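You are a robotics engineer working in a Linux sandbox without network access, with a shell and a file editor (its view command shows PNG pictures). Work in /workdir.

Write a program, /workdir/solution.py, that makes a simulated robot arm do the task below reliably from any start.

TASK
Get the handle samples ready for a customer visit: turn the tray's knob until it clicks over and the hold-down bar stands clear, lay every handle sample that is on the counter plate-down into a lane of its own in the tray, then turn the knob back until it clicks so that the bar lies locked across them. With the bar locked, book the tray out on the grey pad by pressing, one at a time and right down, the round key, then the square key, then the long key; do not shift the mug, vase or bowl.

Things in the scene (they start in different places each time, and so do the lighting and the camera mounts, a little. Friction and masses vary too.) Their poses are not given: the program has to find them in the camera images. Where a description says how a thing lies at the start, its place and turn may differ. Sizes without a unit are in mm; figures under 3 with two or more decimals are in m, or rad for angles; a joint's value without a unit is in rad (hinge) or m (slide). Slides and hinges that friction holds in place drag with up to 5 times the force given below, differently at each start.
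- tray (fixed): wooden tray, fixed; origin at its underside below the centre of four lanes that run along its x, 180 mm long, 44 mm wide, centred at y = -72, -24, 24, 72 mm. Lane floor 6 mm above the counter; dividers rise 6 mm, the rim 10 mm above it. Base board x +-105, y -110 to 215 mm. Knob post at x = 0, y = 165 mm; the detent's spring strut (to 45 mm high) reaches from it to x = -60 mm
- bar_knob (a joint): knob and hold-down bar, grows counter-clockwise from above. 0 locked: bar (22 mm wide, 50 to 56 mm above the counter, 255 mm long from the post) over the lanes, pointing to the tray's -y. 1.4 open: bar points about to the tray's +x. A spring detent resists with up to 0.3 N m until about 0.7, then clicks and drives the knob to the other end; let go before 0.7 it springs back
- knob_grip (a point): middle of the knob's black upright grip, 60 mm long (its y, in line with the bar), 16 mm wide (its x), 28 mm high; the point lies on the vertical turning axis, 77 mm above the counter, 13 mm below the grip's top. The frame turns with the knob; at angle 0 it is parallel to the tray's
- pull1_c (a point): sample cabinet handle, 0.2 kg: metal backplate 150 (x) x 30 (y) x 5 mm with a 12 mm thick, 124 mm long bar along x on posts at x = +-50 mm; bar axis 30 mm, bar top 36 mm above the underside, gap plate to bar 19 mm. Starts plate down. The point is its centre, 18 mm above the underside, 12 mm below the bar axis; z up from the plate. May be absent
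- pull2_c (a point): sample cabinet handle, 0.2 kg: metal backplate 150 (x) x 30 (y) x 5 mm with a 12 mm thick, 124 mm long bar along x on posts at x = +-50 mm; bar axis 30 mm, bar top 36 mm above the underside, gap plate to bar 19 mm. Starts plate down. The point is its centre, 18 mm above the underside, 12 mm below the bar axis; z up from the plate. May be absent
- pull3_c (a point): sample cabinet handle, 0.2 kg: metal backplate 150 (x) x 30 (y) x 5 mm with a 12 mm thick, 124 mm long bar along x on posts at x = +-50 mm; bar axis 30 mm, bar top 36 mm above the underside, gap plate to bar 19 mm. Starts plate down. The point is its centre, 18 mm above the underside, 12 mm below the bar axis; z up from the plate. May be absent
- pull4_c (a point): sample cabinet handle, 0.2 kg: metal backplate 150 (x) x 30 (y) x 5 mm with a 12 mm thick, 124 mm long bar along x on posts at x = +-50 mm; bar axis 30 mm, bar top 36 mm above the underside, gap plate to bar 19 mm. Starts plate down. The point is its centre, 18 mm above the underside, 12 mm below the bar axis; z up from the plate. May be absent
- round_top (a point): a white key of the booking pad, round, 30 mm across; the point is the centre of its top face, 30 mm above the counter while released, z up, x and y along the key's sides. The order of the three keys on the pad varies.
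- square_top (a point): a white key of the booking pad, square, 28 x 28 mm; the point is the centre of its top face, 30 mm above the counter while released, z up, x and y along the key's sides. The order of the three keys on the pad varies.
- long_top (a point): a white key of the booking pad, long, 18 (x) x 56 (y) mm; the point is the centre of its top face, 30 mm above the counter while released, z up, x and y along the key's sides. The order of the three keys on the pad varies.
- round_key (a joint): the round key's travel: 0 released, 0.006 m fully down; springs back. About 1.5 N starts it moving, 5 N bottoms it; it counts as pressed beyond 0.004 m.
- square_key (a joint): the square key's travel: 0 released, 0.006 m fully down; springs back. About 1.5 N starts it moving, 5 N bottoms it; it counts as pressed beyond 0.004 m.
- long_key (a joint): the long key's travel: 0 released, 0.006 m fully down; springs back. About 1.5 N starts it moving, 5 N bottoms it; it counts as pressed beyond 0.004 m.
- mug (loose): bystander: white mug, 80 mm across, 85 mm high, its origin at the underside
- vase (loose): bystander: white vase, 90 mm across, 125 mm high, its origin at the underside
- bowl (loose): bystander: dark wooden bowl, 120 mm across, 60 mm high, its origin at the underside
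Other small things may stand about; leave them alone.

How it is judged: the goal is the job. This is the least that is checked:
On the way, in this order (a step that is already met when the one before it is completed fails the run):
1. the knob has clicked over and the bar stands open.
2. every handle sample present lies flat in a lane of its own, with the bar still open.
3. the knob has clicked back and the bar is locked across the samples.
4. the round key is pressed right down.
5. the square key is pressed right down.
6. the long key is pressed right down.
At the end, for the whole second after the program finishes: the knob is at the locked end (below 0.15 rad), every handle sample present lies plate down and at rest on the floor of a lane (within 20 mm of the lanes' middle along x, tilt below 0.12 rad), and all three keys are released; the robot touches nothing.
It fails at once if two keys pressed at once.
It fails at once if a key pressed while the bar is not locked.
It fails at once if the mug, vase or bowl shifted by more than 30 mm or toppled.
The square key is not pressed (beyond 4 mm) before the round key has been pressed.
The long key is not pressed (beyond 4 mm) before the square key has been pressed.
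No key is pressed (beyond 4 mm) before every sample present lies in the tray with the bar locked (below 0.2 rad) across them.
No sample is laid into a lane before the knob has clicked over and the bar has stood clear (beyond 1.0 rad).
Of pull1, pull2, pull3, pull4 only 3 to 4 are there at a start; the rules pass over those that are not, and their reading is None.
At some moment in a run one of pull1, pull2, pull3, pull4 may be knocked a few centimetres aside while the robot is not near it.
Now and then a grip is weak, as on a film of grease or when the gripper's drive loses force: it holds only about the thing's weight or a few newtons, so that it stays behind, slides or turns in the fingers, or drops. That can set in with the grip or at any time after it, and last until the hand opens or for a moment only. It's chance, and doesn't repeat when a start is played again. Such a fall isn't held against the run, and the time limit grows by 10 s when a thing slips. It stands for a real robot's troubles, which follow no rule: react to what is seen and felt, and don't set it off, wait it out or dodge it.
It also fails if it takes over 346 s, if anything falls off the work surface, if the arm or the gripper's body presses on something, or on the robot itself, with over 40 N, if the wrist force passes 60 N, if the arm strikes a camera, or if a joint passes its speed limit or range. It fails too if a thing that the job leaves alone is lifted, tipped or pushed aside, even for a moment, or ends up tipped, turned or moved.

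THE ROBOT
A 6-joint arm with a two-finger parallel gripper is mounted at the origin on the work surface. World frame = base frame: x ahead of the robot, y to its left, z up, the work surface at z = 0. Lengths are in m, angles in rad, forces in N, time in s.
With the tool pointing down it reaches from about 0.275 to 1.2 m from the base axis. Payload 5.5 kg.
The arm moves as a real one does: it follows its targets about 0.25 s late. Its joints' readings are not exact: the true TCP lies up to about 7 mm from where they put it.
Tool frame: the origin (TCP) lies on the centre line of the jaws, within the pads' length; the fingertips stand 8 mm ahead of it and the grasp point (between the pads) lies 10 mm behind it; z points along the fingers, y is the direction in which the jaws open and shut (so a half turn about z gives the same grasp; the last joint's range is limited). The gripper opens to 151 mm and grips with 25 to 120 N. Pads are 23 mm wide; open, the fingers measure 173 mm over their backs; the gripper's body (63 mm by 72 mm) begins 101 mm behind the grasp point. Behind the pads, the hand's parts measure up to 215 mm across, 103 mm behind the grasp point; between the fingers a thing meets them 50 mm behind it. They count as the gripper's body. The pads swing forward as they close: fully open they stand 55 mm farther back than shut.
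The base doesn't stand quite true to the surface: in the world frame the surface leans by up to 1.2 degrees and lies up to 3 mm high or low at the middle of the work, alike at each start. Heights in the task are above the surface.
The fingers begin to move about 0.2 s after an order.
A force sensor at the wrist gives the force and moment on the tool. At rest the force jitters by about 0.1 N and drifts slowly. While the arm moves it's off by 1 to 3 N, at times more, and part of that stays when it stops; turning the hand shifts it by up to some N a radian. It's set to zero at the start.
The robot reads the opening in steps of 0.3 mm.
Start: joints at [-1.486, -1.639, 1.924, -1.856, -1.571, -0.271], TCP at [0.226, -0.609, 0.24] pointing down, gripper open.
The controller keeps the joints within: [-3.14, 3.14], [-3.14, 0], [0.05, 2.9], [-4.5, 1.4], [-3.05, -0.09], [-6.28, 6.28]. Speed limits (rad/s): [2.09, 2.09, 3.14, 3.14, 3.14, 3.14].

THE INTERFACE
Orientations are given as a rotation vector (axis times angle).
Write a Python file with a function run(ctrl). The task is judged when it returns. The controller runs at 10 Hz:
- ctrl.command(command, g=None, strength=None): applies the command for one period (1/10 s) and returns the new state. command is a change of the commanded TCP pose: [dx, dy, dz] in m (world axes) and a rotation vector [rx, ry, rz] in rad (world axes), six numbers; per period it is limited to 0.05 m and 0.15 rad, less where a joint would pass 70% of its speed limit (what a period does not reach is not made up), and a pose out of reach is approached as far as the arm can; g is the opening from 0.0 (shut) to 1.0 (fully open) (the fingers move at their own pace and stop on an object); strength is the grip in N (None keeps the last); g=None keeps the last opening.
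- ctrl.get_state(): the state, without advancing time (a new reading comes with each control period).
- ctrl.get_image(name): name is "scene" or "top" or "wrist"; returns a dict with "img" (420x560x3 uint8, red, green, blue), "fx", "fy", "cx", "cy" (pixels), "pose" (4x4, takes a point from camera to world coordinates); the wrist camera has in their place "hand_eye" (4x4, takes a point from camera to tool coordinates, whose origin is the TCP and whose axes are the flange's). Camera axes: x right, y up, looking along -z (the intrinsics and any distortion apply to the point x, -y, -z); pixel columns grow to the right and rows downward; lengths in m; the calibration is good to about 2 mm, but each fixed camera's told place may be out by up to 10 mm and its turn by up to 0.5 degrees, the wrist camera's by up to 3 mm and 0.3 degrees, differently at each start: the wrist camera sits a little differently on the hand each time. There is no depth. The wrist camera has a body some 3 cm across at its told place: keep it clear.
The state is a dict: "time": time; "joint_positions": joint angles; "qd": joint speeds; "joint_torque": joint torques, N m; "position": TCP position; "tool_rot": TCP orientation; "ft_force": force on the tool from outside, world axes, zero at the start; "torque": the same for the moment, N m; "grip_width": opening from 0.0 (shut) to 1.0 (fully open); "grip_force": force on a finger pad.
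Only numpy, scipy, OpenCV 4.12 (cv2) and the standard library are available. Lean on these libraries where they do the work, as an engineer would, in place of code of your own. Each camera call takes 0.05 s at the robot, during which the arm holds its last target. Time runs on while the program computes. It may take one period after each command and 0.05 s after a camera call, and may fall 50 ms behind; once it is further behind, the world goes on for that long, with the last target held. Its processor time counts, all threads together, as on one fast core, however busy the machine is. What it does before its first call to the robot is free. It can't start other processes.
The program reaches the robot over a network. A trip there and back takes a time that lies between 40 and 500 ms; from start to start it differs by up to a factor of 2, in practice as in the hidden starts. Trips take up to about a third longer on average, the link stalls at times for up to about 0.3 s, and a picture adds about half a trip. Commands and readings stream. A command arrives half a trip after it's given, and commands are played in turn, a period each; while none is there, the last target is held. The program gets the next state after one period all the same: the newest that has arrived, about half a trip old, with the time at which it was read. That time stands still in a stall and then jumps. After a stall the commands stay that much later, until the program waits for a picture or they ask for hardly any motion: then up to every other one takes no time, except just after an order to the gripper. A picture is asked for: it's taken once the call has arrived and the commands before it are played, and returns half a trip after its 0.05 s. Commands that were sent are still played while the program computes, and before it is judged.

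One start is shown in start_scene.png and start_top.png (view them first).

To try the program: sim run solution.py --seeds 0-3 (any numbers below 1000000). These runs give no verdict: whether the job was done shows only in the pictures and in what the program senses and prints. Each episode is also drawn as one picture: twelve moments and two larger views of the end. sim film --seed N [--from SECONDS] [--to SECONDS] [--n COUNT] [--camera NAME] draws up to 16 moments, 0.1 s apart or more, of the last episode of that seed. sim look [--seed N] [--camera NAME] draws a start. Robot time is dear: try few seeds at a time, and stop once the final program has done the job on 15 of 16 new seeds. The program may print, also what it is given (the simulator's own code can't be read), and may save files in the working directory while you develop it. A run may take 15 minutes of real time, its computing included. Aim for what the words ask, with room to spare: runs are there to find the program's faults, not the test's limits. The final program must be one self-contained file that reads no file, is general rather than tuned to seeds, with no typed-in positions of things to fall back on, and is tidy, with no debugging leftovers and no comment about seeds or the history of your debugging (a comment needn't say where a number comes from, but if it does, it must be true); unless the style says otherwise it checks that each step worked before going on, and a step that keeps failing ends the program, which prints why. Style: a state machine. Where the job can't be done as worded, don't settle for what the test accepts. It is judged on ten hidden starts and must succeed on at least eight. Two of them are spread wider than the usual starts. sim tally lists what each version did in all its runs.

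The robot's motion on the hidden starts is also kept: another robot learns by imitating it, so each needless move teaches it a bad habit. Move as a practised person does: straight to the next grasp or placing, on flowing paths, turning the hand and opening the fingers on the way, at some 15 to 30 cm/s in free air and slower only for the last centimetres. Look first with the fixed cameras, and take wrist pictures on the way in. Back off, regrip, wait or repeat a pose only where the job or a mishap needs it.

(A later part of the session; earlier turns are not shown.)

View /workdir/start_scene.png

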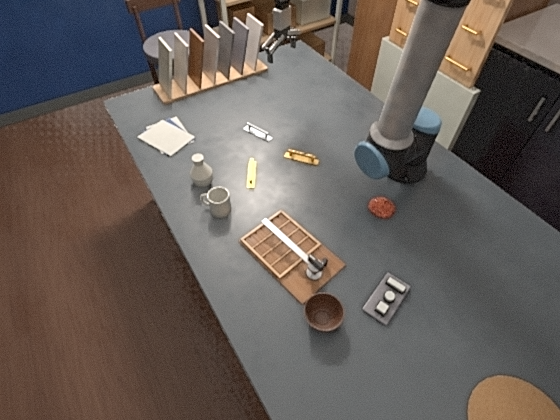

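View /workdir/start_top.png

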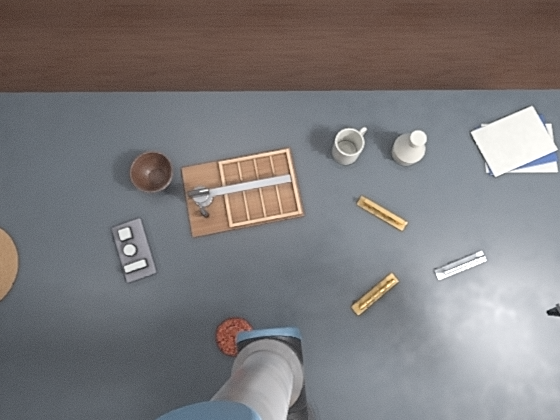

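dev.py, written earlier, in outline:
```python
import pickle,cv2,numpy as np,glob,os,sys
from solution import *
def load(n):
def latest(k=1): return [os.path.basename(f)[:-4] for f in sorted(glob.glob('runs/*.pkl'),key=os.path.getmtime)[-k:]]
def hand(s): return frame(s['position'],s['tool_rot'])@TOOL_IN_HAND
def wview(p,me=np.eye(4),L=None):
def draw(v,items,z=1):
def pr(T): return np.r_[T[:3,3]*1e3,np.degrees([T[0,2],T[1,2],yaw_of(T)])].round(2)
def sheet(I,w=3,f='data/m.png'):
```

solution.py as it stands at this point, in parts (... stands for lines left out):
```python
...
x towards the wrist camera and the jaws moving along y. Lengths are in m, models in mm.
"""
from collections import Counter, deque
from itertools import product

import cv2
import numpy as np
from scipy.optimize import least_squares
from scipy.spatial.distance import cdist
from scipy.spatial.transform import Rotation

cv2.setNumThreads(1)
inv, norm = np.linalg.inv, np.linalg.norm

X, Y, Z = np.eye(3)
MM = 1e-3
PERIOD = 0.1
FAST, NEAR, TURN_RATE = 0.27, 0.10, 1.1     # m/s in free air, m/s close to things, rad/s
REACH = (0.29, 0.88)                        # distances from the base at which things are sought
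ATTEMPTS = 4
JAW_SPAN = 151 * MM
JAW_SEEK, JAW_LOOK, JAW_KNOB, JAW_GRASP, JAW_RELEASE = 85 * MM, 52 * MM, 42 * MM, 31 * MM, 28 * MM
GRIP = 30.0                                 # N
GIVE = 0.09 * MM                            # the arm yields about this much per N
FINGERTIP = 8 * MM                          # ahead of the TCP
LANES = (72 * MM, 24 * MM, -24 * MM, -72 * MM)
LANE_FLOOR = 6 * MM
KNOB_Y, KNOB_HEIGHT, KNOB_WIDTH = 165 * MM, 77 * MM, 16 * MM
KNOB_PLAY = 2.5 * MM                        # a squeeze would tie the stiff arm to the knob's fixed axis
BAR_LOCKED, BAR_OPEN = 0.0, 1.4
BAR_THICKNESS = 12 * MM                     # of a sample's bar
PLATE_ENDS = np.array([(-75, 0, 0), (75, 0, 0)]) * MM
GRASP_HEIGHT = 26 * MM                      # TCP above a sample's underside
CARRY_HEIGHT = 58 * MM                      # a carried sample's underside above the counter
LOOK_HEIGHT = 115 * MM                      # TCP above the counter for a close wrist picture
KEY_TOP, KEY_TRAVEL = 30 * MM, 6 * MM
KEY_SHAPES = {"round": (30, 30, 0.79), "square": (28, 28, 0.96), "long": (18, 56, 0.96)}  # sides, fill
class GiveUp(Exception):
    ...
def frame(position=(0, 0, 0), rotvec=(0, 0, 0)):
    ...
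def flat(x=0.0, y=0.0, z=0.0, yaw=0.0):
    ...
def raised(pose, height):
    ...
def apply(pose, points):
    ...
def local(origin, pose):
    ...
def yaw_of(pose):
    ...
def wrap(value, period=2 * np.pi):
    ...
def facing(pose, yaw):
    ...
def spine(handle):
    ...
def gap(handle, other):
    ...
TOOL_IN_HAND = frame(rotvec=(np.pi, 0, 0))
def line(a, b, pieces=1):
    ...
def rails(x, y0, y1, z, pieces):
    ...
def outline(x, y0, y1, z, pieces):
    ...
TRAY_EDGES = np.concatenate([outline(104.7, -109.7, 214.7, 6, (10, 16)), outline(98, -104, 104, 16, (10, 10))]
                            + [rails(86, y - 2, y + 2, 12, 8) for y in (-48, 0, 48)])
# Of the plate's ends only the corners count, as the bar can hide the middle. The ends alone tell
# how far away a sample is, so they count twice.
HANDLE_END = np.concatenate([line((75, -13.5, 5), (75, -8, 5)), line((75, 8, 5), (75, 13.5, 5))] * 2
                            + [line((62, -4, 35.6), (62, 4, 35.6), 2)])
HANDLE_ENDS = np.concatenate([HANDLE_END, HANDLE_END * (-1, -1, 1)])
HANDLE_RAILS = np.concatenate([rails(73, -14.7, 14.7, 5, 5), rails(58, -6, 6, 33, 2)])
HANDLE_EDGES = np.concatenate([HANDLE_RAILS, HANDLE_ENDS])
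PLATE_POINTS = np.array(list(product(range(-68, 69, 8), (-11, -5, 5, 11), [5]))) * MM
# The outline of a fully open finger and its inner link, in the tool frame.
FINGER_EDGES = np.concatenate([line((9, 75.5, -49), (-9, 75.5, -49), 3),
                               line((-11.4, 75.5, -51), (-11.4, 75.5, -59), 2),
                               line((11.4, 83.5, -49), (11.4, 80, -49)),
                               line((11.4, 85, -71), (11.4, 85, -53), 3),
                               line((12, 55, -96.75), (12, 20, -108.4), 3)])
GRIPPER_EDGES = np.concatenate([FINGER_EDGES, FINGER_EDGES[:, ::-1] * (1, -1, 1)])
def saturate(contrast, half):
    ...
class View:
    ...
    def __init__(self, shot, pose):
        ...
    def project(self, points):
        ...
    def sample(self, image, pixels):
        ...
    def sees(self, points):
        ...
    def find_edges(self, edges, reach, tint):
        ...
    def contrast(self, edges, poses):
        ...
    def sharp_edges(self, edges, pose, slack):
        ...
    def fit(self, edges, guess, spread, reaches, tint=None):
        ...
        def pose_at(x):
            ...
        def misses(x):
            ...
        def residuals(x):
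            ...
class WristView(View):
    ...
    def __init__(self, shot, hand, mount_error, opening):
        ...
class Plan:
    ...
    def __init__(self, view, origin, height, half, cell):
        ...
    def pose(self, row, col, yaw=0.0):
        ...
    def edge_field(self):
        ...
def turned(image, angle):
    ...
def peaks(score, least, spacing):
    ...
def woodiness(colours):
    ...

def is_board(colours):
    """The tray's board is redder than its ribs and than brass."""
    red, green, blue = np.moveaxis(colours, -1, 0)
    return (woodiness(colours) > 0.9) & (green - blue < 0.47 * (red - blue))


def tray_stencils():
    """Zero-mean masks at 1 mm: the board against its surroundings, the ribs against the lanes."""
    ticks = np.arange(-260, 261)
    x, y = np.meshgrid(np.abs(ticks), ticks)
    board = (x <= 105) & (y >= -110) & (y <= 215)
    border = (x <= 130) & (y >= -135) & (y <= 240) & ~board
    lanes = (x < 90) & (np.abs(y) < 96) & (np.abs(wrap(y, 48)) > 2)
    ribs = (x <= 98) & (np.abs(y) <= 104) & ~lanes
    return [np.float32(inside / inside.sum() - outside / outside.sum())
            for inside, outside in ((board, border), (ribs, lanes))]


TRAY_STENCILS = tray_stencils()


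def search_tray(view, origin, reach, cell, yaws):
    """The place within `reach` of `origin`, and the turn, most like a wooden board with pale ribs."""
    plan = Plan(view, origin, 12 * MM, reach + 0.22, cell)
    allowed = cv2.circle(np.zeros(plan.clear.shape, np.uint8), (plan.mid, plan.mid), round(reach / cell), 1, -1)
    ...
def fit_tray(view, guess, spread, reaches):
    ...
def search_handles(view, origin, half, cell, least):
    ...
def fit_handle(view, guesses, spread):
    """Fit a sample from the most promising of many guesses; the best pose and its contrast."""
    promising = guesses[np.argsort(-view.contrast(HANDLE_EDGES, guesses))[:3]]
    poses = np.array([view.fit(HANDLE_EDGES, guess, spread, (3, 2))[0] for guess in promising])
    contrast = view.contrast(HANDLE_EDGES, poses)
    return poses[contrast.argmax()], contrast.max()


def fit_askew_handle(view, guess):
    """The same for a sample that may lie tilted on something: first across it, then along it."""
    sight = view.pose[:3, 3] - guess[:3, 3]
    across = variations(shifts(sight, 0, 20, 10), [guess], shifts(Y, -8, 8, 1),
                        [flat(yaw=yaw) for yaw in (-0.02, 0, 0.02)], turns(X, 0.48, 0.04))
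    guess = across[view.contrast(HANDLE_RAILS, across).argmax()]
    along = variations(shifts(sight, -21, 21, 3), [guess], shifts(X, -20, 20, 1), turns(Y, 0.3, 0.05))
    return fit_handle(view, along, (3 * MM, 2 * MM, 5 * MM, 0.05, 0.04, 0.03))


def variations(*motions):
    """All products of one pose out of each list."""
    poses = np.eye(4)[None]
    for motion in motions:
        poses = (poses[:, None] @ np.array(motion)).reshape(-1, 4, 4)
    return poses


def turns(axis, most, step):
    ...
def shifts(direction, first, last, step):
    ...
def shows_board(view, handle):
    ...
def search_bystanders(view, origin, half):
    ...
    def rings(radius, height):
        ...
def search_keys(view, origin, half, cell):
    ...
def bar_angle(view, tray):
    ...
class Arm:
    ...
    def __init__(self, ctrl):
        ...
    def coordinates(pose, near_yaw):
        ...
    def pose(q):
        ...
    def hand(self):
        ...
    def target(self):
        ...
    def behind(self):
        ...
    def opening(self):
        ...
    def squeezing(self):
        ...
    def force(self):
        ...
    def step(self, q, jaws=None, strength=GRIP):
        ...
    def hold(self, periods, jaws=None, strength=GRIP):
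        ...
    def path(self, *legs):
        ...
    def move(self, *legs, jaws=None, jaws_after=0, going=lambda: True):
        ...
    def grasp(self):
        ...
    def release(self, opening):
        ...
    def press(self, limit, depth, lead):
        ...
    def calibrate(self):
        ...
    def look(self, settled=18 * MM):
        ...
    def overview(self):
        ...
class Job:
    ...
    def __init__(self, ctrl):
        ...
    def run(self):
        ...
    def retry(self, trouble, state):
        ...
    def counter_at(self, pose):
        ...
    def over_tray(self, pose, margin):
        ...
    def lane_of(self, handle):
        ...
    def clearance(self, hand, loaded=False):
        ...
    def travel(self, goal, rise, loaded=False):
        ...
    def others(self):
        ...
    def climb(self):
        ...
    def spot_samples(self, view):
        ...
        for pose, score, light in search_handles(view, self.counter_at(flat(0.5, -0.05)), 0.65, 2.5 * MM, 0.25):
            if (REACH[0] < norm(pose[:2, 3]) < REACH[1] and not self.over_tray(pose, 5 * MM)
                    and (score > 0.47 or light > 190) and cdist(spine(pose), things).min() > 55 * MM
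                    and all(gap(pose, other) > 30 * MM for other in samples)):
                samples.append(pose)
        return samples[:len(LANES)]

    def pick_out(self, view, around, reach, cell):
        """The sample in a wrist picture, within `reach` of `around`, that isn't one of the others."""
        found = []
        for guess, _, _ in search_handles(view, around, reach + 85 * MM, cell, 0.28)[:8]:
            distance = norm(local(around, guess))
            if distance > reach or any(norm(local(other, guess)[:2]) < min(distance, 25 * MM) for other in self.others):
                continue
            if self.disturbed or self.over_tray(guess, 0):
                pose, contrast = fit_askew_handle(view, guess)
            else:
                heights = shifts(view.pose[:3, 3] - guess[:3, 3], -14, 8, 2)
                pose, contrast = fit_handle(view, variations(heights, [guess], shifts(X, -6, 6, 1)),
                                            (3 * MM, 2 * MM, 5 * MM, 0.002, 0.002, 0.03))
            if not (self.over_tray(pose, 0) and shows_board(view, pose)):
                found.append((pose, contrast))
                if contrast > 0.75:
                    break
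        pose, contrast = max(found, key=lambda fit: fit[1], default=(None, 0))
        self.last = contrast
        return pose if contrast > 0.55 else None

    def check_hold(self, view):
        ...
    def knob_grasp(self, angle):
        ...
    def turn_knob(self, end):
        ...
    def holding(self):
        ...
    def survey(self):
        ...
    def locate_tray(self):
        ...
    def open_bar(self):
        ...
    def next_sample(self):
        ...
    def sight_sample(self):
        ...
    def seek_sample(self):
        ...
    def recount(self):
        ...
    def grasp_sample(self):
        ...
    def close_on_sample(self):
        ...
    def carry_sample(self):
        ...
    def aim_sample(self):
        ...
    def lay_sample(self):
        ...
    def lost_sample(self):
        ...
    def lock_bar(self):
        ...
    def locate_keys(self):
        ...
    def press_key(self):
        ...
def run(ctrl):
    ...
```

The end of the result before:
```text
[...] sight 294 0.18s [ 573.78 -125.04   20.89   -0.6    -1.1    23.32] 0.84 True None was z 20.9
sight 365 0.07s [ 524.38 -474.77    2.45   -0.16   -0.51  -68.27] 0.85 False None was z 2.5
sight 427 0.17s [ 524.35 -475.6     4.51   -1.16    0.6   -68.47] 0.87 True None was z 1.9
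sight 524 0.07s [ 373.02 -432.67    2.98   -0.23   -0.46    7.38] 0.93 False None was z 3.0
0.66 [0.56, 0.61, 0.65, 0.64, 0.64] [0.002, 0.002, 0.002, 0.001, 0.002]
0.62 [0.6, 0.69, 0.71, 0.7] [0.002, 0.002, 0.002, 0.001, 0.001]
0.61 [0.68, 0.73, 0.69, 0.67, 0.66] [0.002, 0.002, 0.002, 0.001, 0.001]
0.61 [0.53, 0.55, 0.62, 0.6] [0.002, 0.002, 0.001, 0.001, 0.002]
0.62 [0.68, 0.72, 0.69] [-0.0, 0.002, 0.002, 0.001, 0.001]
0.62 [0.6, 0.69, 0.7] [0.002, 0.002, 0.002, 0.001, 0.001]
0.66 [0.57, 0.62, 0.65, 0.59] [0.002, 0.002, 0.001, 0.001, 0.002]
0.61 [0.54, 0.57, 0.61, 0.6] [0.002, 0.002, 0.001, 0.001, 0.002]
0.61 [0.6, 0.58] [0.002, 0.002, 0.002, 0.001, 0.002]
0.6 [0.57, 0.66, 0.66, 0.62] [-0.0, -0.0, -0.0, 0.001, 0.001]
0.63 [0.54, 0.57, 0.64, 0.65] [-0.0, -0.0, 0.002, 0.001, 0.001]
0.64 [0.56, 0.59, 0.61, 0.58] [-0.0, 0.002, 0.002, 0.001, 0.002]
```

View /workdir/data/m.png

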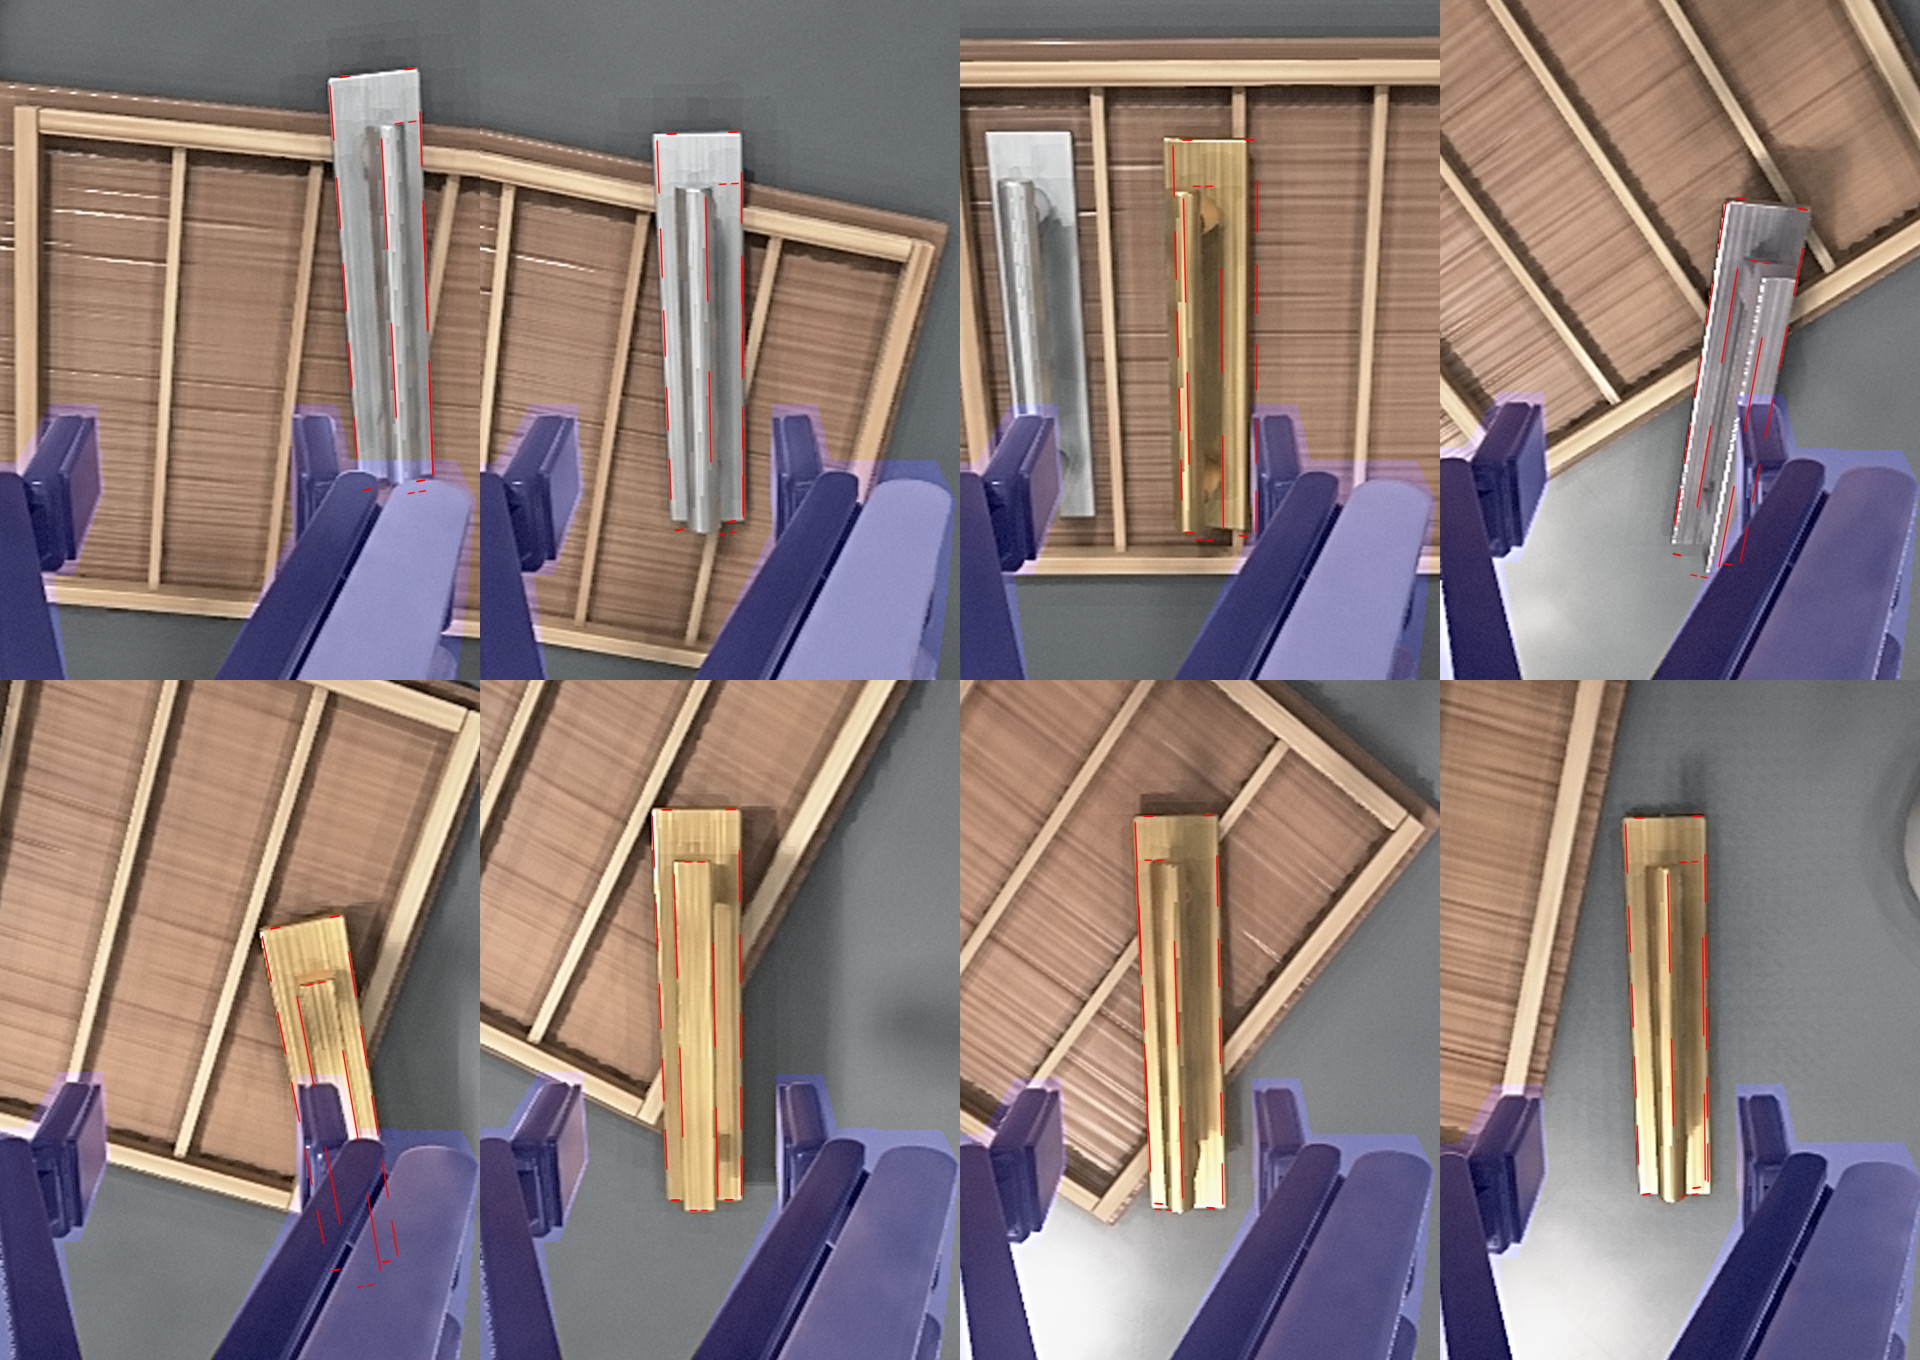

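```bash
cd /workdir; python3 - <<'E'
s=open('solution.py').read()
def rep(a,b,n=1):
    global s
    assert s.count(a)>=1,a
    s=s.replace(a,b)
a=s.index("def fit_askew_handle"); b=s.index("def variations"); s=s[:a]+s[b:]
rep("import least_squares","import least_squares, linprog")
a=s.index("def tray_stencils"); b=s.index("TRAY_STENCILS =")
s=s[:a]+'''def tray_relief(x, y):
    """The height of the tray's top over points of its frame, all in mm."""
    x = np.abs(x)
    inside = (x < 90) & (np.abs(y) < 96)
    return np.select([inside & (np.abs(wrap(y, 48)) > 2), inside & (np.abs(y) < 90),
                      (x <= 98) & (np.abs(y) <= 104), (x <= 105) & (y >= -110) & (y <= 215)], [6, 12, 16, 6])


def tray_stencils():
    """Zero-mean masks at 1 mm: the board against its surroundings, the ribs against the lanes."""
    x, y = np.meshgrid(*[np.arange(-260, 261)] * 2)
    board, ribs = tray_relief(x, y) > 0, tray_relief(x, y) > 6
    border = (np.abs(x) <= 130) & (y >= -135) & (y <= 240) & ~board
    lanes = (np.abs(x) < 90) & (np.abs(y) < 96) & ~ribs
    return [np.float32(inside / inside.sum() - outside / outside.sum())
            for inside, outside in ((board, border), (ribs, lanes))]


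'''+s[b:]
rep("inside = (x < 90) & (np.abs(y) < 96)\n    return np.select([inside & (np.abs(wrap(y, 48)) > 2), inside & (np.abs(y) < 90),","inside = (x < 90) & (np.abs(y) < 96)\n    return np.select([inside & ((np.abs(wrap(y, 48)) > 2) | (np.abs(y) > 90)), inside,")
rep("""HANDLE_RAILS = np.concatenate([rails(73, -14.7, 14.7, 5, 5), rails(58, -6, 6, 33, 2)])
HANDLE_EDGES = np.concatenate([HANDLE_RAILS, HANDLE_ENDS])""","HANDLE_EDGES = np.concatenate([rails(73, -14.7, 14.7, 5, 5), rails(58, -6, 6, 33, 2), HANDLE_ENDS])")
rep("""                pose, contrast = fit_askew_handle(view, guess)
""","""                poses = [self.resting(view, guess @ shift) for shift in shifts(Y, -6, 6, 2)]
                guesses = variations(shifts(sight, -8, 4, 2), poses, shifts(X, -18, 18, 1), turns(Z, 0.02, 0.02))
                pose, contrast = fit_handle(view, guesses, (3 * MM, 2 * MM, 3 * MM, 0.02, 0.02, 0.03))
""")
rep("""            if self.disturbed or self.over_tray(guess, 0):
""","""            sight = view.pose[:3, 3] - guess[:3, 3]
            if self.disturbed or self.over_tray(guess, 0):
""")
rep("""                heights = shifts(view.pose[:3, 3] - guess[:3, 3], -14, 8, 2)
                pose, contrast = fit_handle(view, variations(heights, [guess], shifts(X, -6, 6, 1)),
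                                            (3 * MM, 2 * MM, 5 * MM, 0.002, 0.002, 0.03))
""","""                guesses = variations(shifts(sight, -14, 8, 2), [guess], shifts(X, -6, 6, 1))
                pose, contrast = fit_handle(view, guesses, (3 * MM, 2 * MM, 5 * MM, 0.002, 0.002, 0.03))
""")
rep('''    def pick_out(''','''    def resting(self, view, outline_pose):
        """How a sample whose outline is seen there lies on the tray and on other samples.

        It rests on the plane that clears everything under its plate and is lowest at its middle.
        """
        plate = np.array(list(product(np.linspace(-74, 74, 38), np.linspace(-14, 14, 8), [0]))) * MM
        sight = view.pose[:3, 3] - outline_pose[:3, 3]
        height = 0.0
        for _ in range(2):
            base = self.counter_at(frame(sight / sight[2] * height) @ outline_pose)
            points = apply(base, plate)
            ground = tray_relief(*apply(inv(self.tray), points)[:, :2].T / MM) * MM
            for other in self.others:
                on_bar = np.all(np.abs(apply(inv(other), points)[:, :2]) < (62 * MM, 6 * MM), axis=1)
                ground[on_bar] = local(self.tray, other)[2] + 36 * MM
            slope_x, slope_y, height = linprog((0, 0, 1), -(plate + Z), -ground, bounds=(-0.5, 0.5)).x
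        return base @ frame((0, 0, height), (slope_y, -slope_x, 0))

    def pick_out(''')
open('solution.py','w').write(s)
E
cat > t7.py <<'E'
from dev import *
import time
I=[]
for n,i in (('709b8ca0',183),('709b8ca0',196),('709b8ca0',337),('709b8b04',140),('709b8b04',280),('709b8b04',294),('709b8719',155),('709b8fdf',466),('709b8719',140),('6ddb1f59',297),('6ddb14c9',384),('6ddb1483',431)):
    L,P,E=load(n); e=[e for e in E if e[1]==i][-1]; j=Job.__new__(Job); vars(j).update(e[3]); v=wview([p for p in P if p['i']>i][0],E[-1][4],L); t=time.process_time()
    h=j.pick_out(v,facing(j.counter_at(j.sample),yaw_of(j.tray)),.07,.0015); I.append(draw(v,[(HANDLE_EDGES,h)] if h is not None else [],2)[20:650,300:780])
    print(n,i,h is not None and (pr(inv(j.tray)@h),j.lane_of(h)),round(j.last,2),round(time.process_time()-t,2))
sheet(I,4)
E
OMP_NUM_THREADS=1 python3 t7.py
```

View /workdir/data/m.png

```text
709b8ca0 183 (array([ 45.53, -31.4 ,  11.31,  -2.41,   0.07,  11.76]), None) 0.74 0.3
709b8ca0 196 (array([ 45.66, -32.3 ,  12.3 ,  -2.  ,  -0.03,  11.89]), None) 0.82 0.15
709b8ca0 337 (array([-2.38,  6.66,  8.  ,  0.11, 14.52,  0.09]), None) 0.64 0.37
709b8b04 140 (array([-109.13,    5.65,   12.46,  -12.  ,    1.01,  138.68]), None) 0.67 0.36
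709b8b04 280 (array([ -52.25, -102.5 ,   10.43,   -1.11,   -0.51,   28.11]), None) 0.7 0.17
709b8b04 294 (array([ -51.73, -102.13,   14.72,   -0.43,   -0.48,   28.2 ]), None) 0.84 0.29
709b8719 155 (array([-11.08, -81.4 ,  11.55,   1.25,   4.75,  38.11]), None) 0.84 0.16
709b8fdf 466 (array([ -17.83, -153.65,   -3.04,    0.76,    0.34,   15.39]), None) 0.84 0.16
709b8719 140 (array([-11.05, -81.43,  10.17,  -1.55,   3.66,  38.22]), None) 0.73 0.17
6ddb1f59 297 (array([ 0.12, 24.46,  0.99,  2.28, -0.61,  0.1 ]), None) 0.81 0.17
6ddb14c9 384 (array([ -2.36, -15.78,   4.54,  -0.3 ,   0.21,  -0.12]), None) 0.73 0.16
6ddb1483 431 (array([13.63, 24.25,  5.04, -0.26, -0.24, -0.62]), 0.024) 0.87 0.16
```

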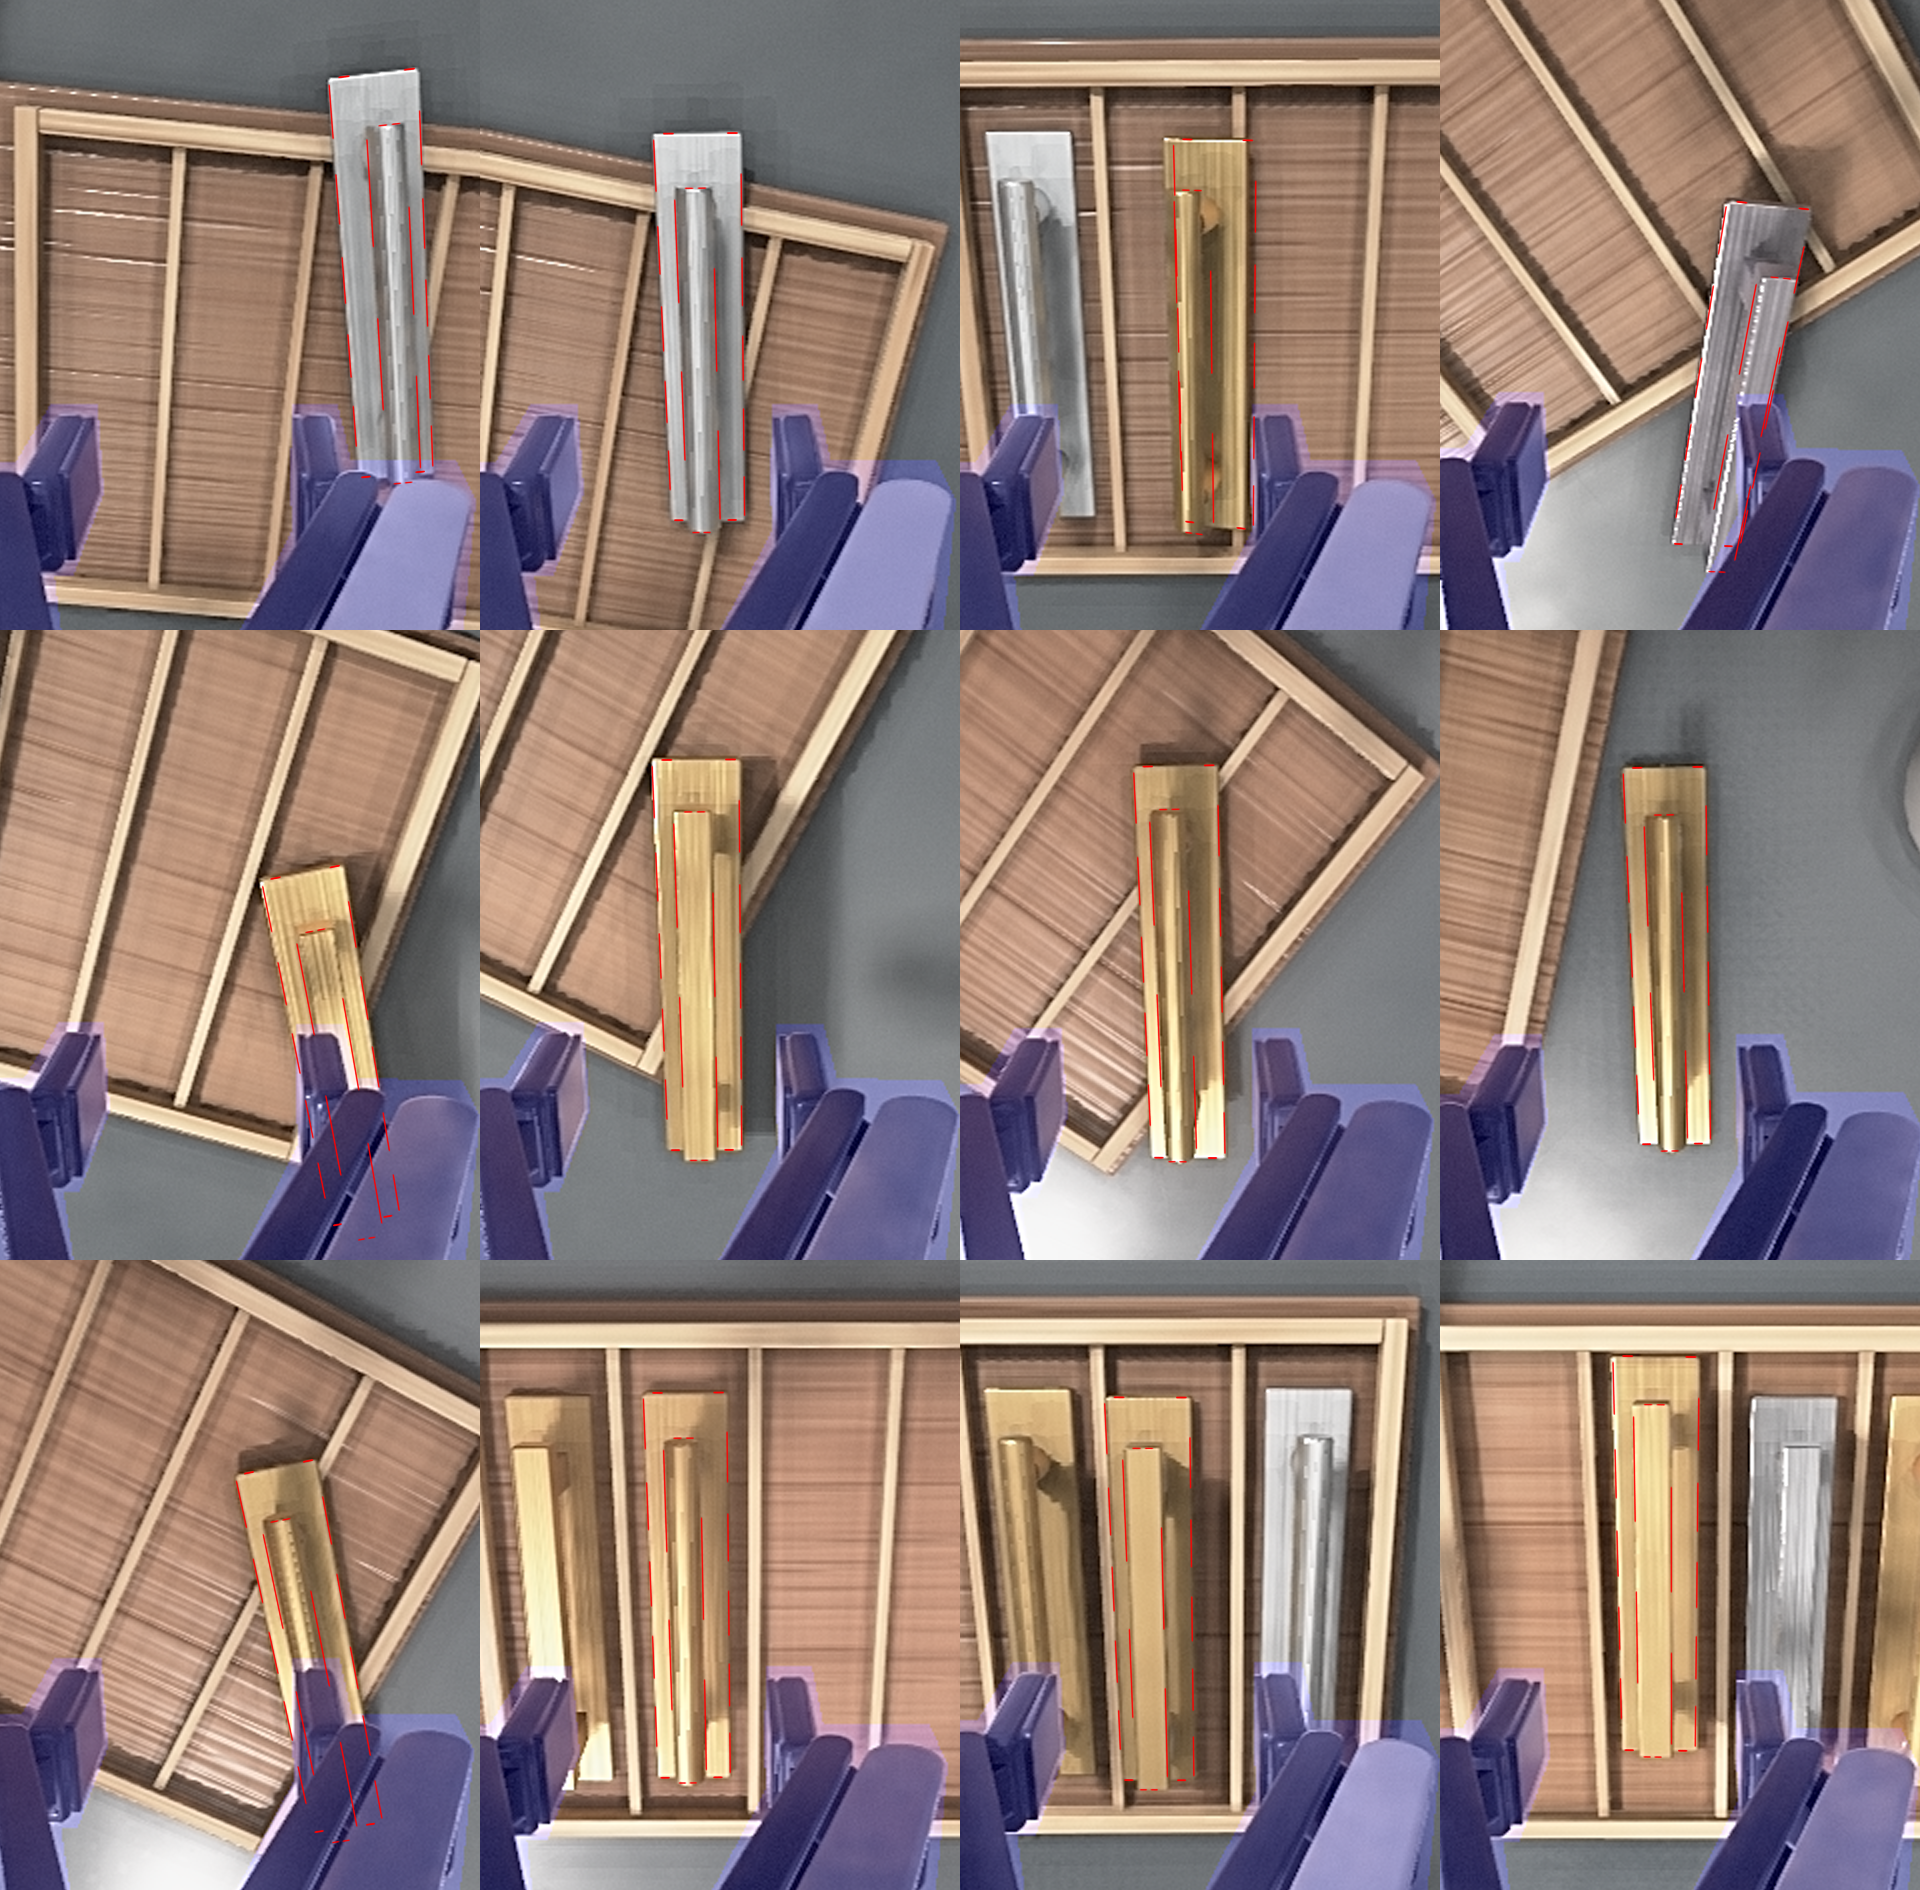

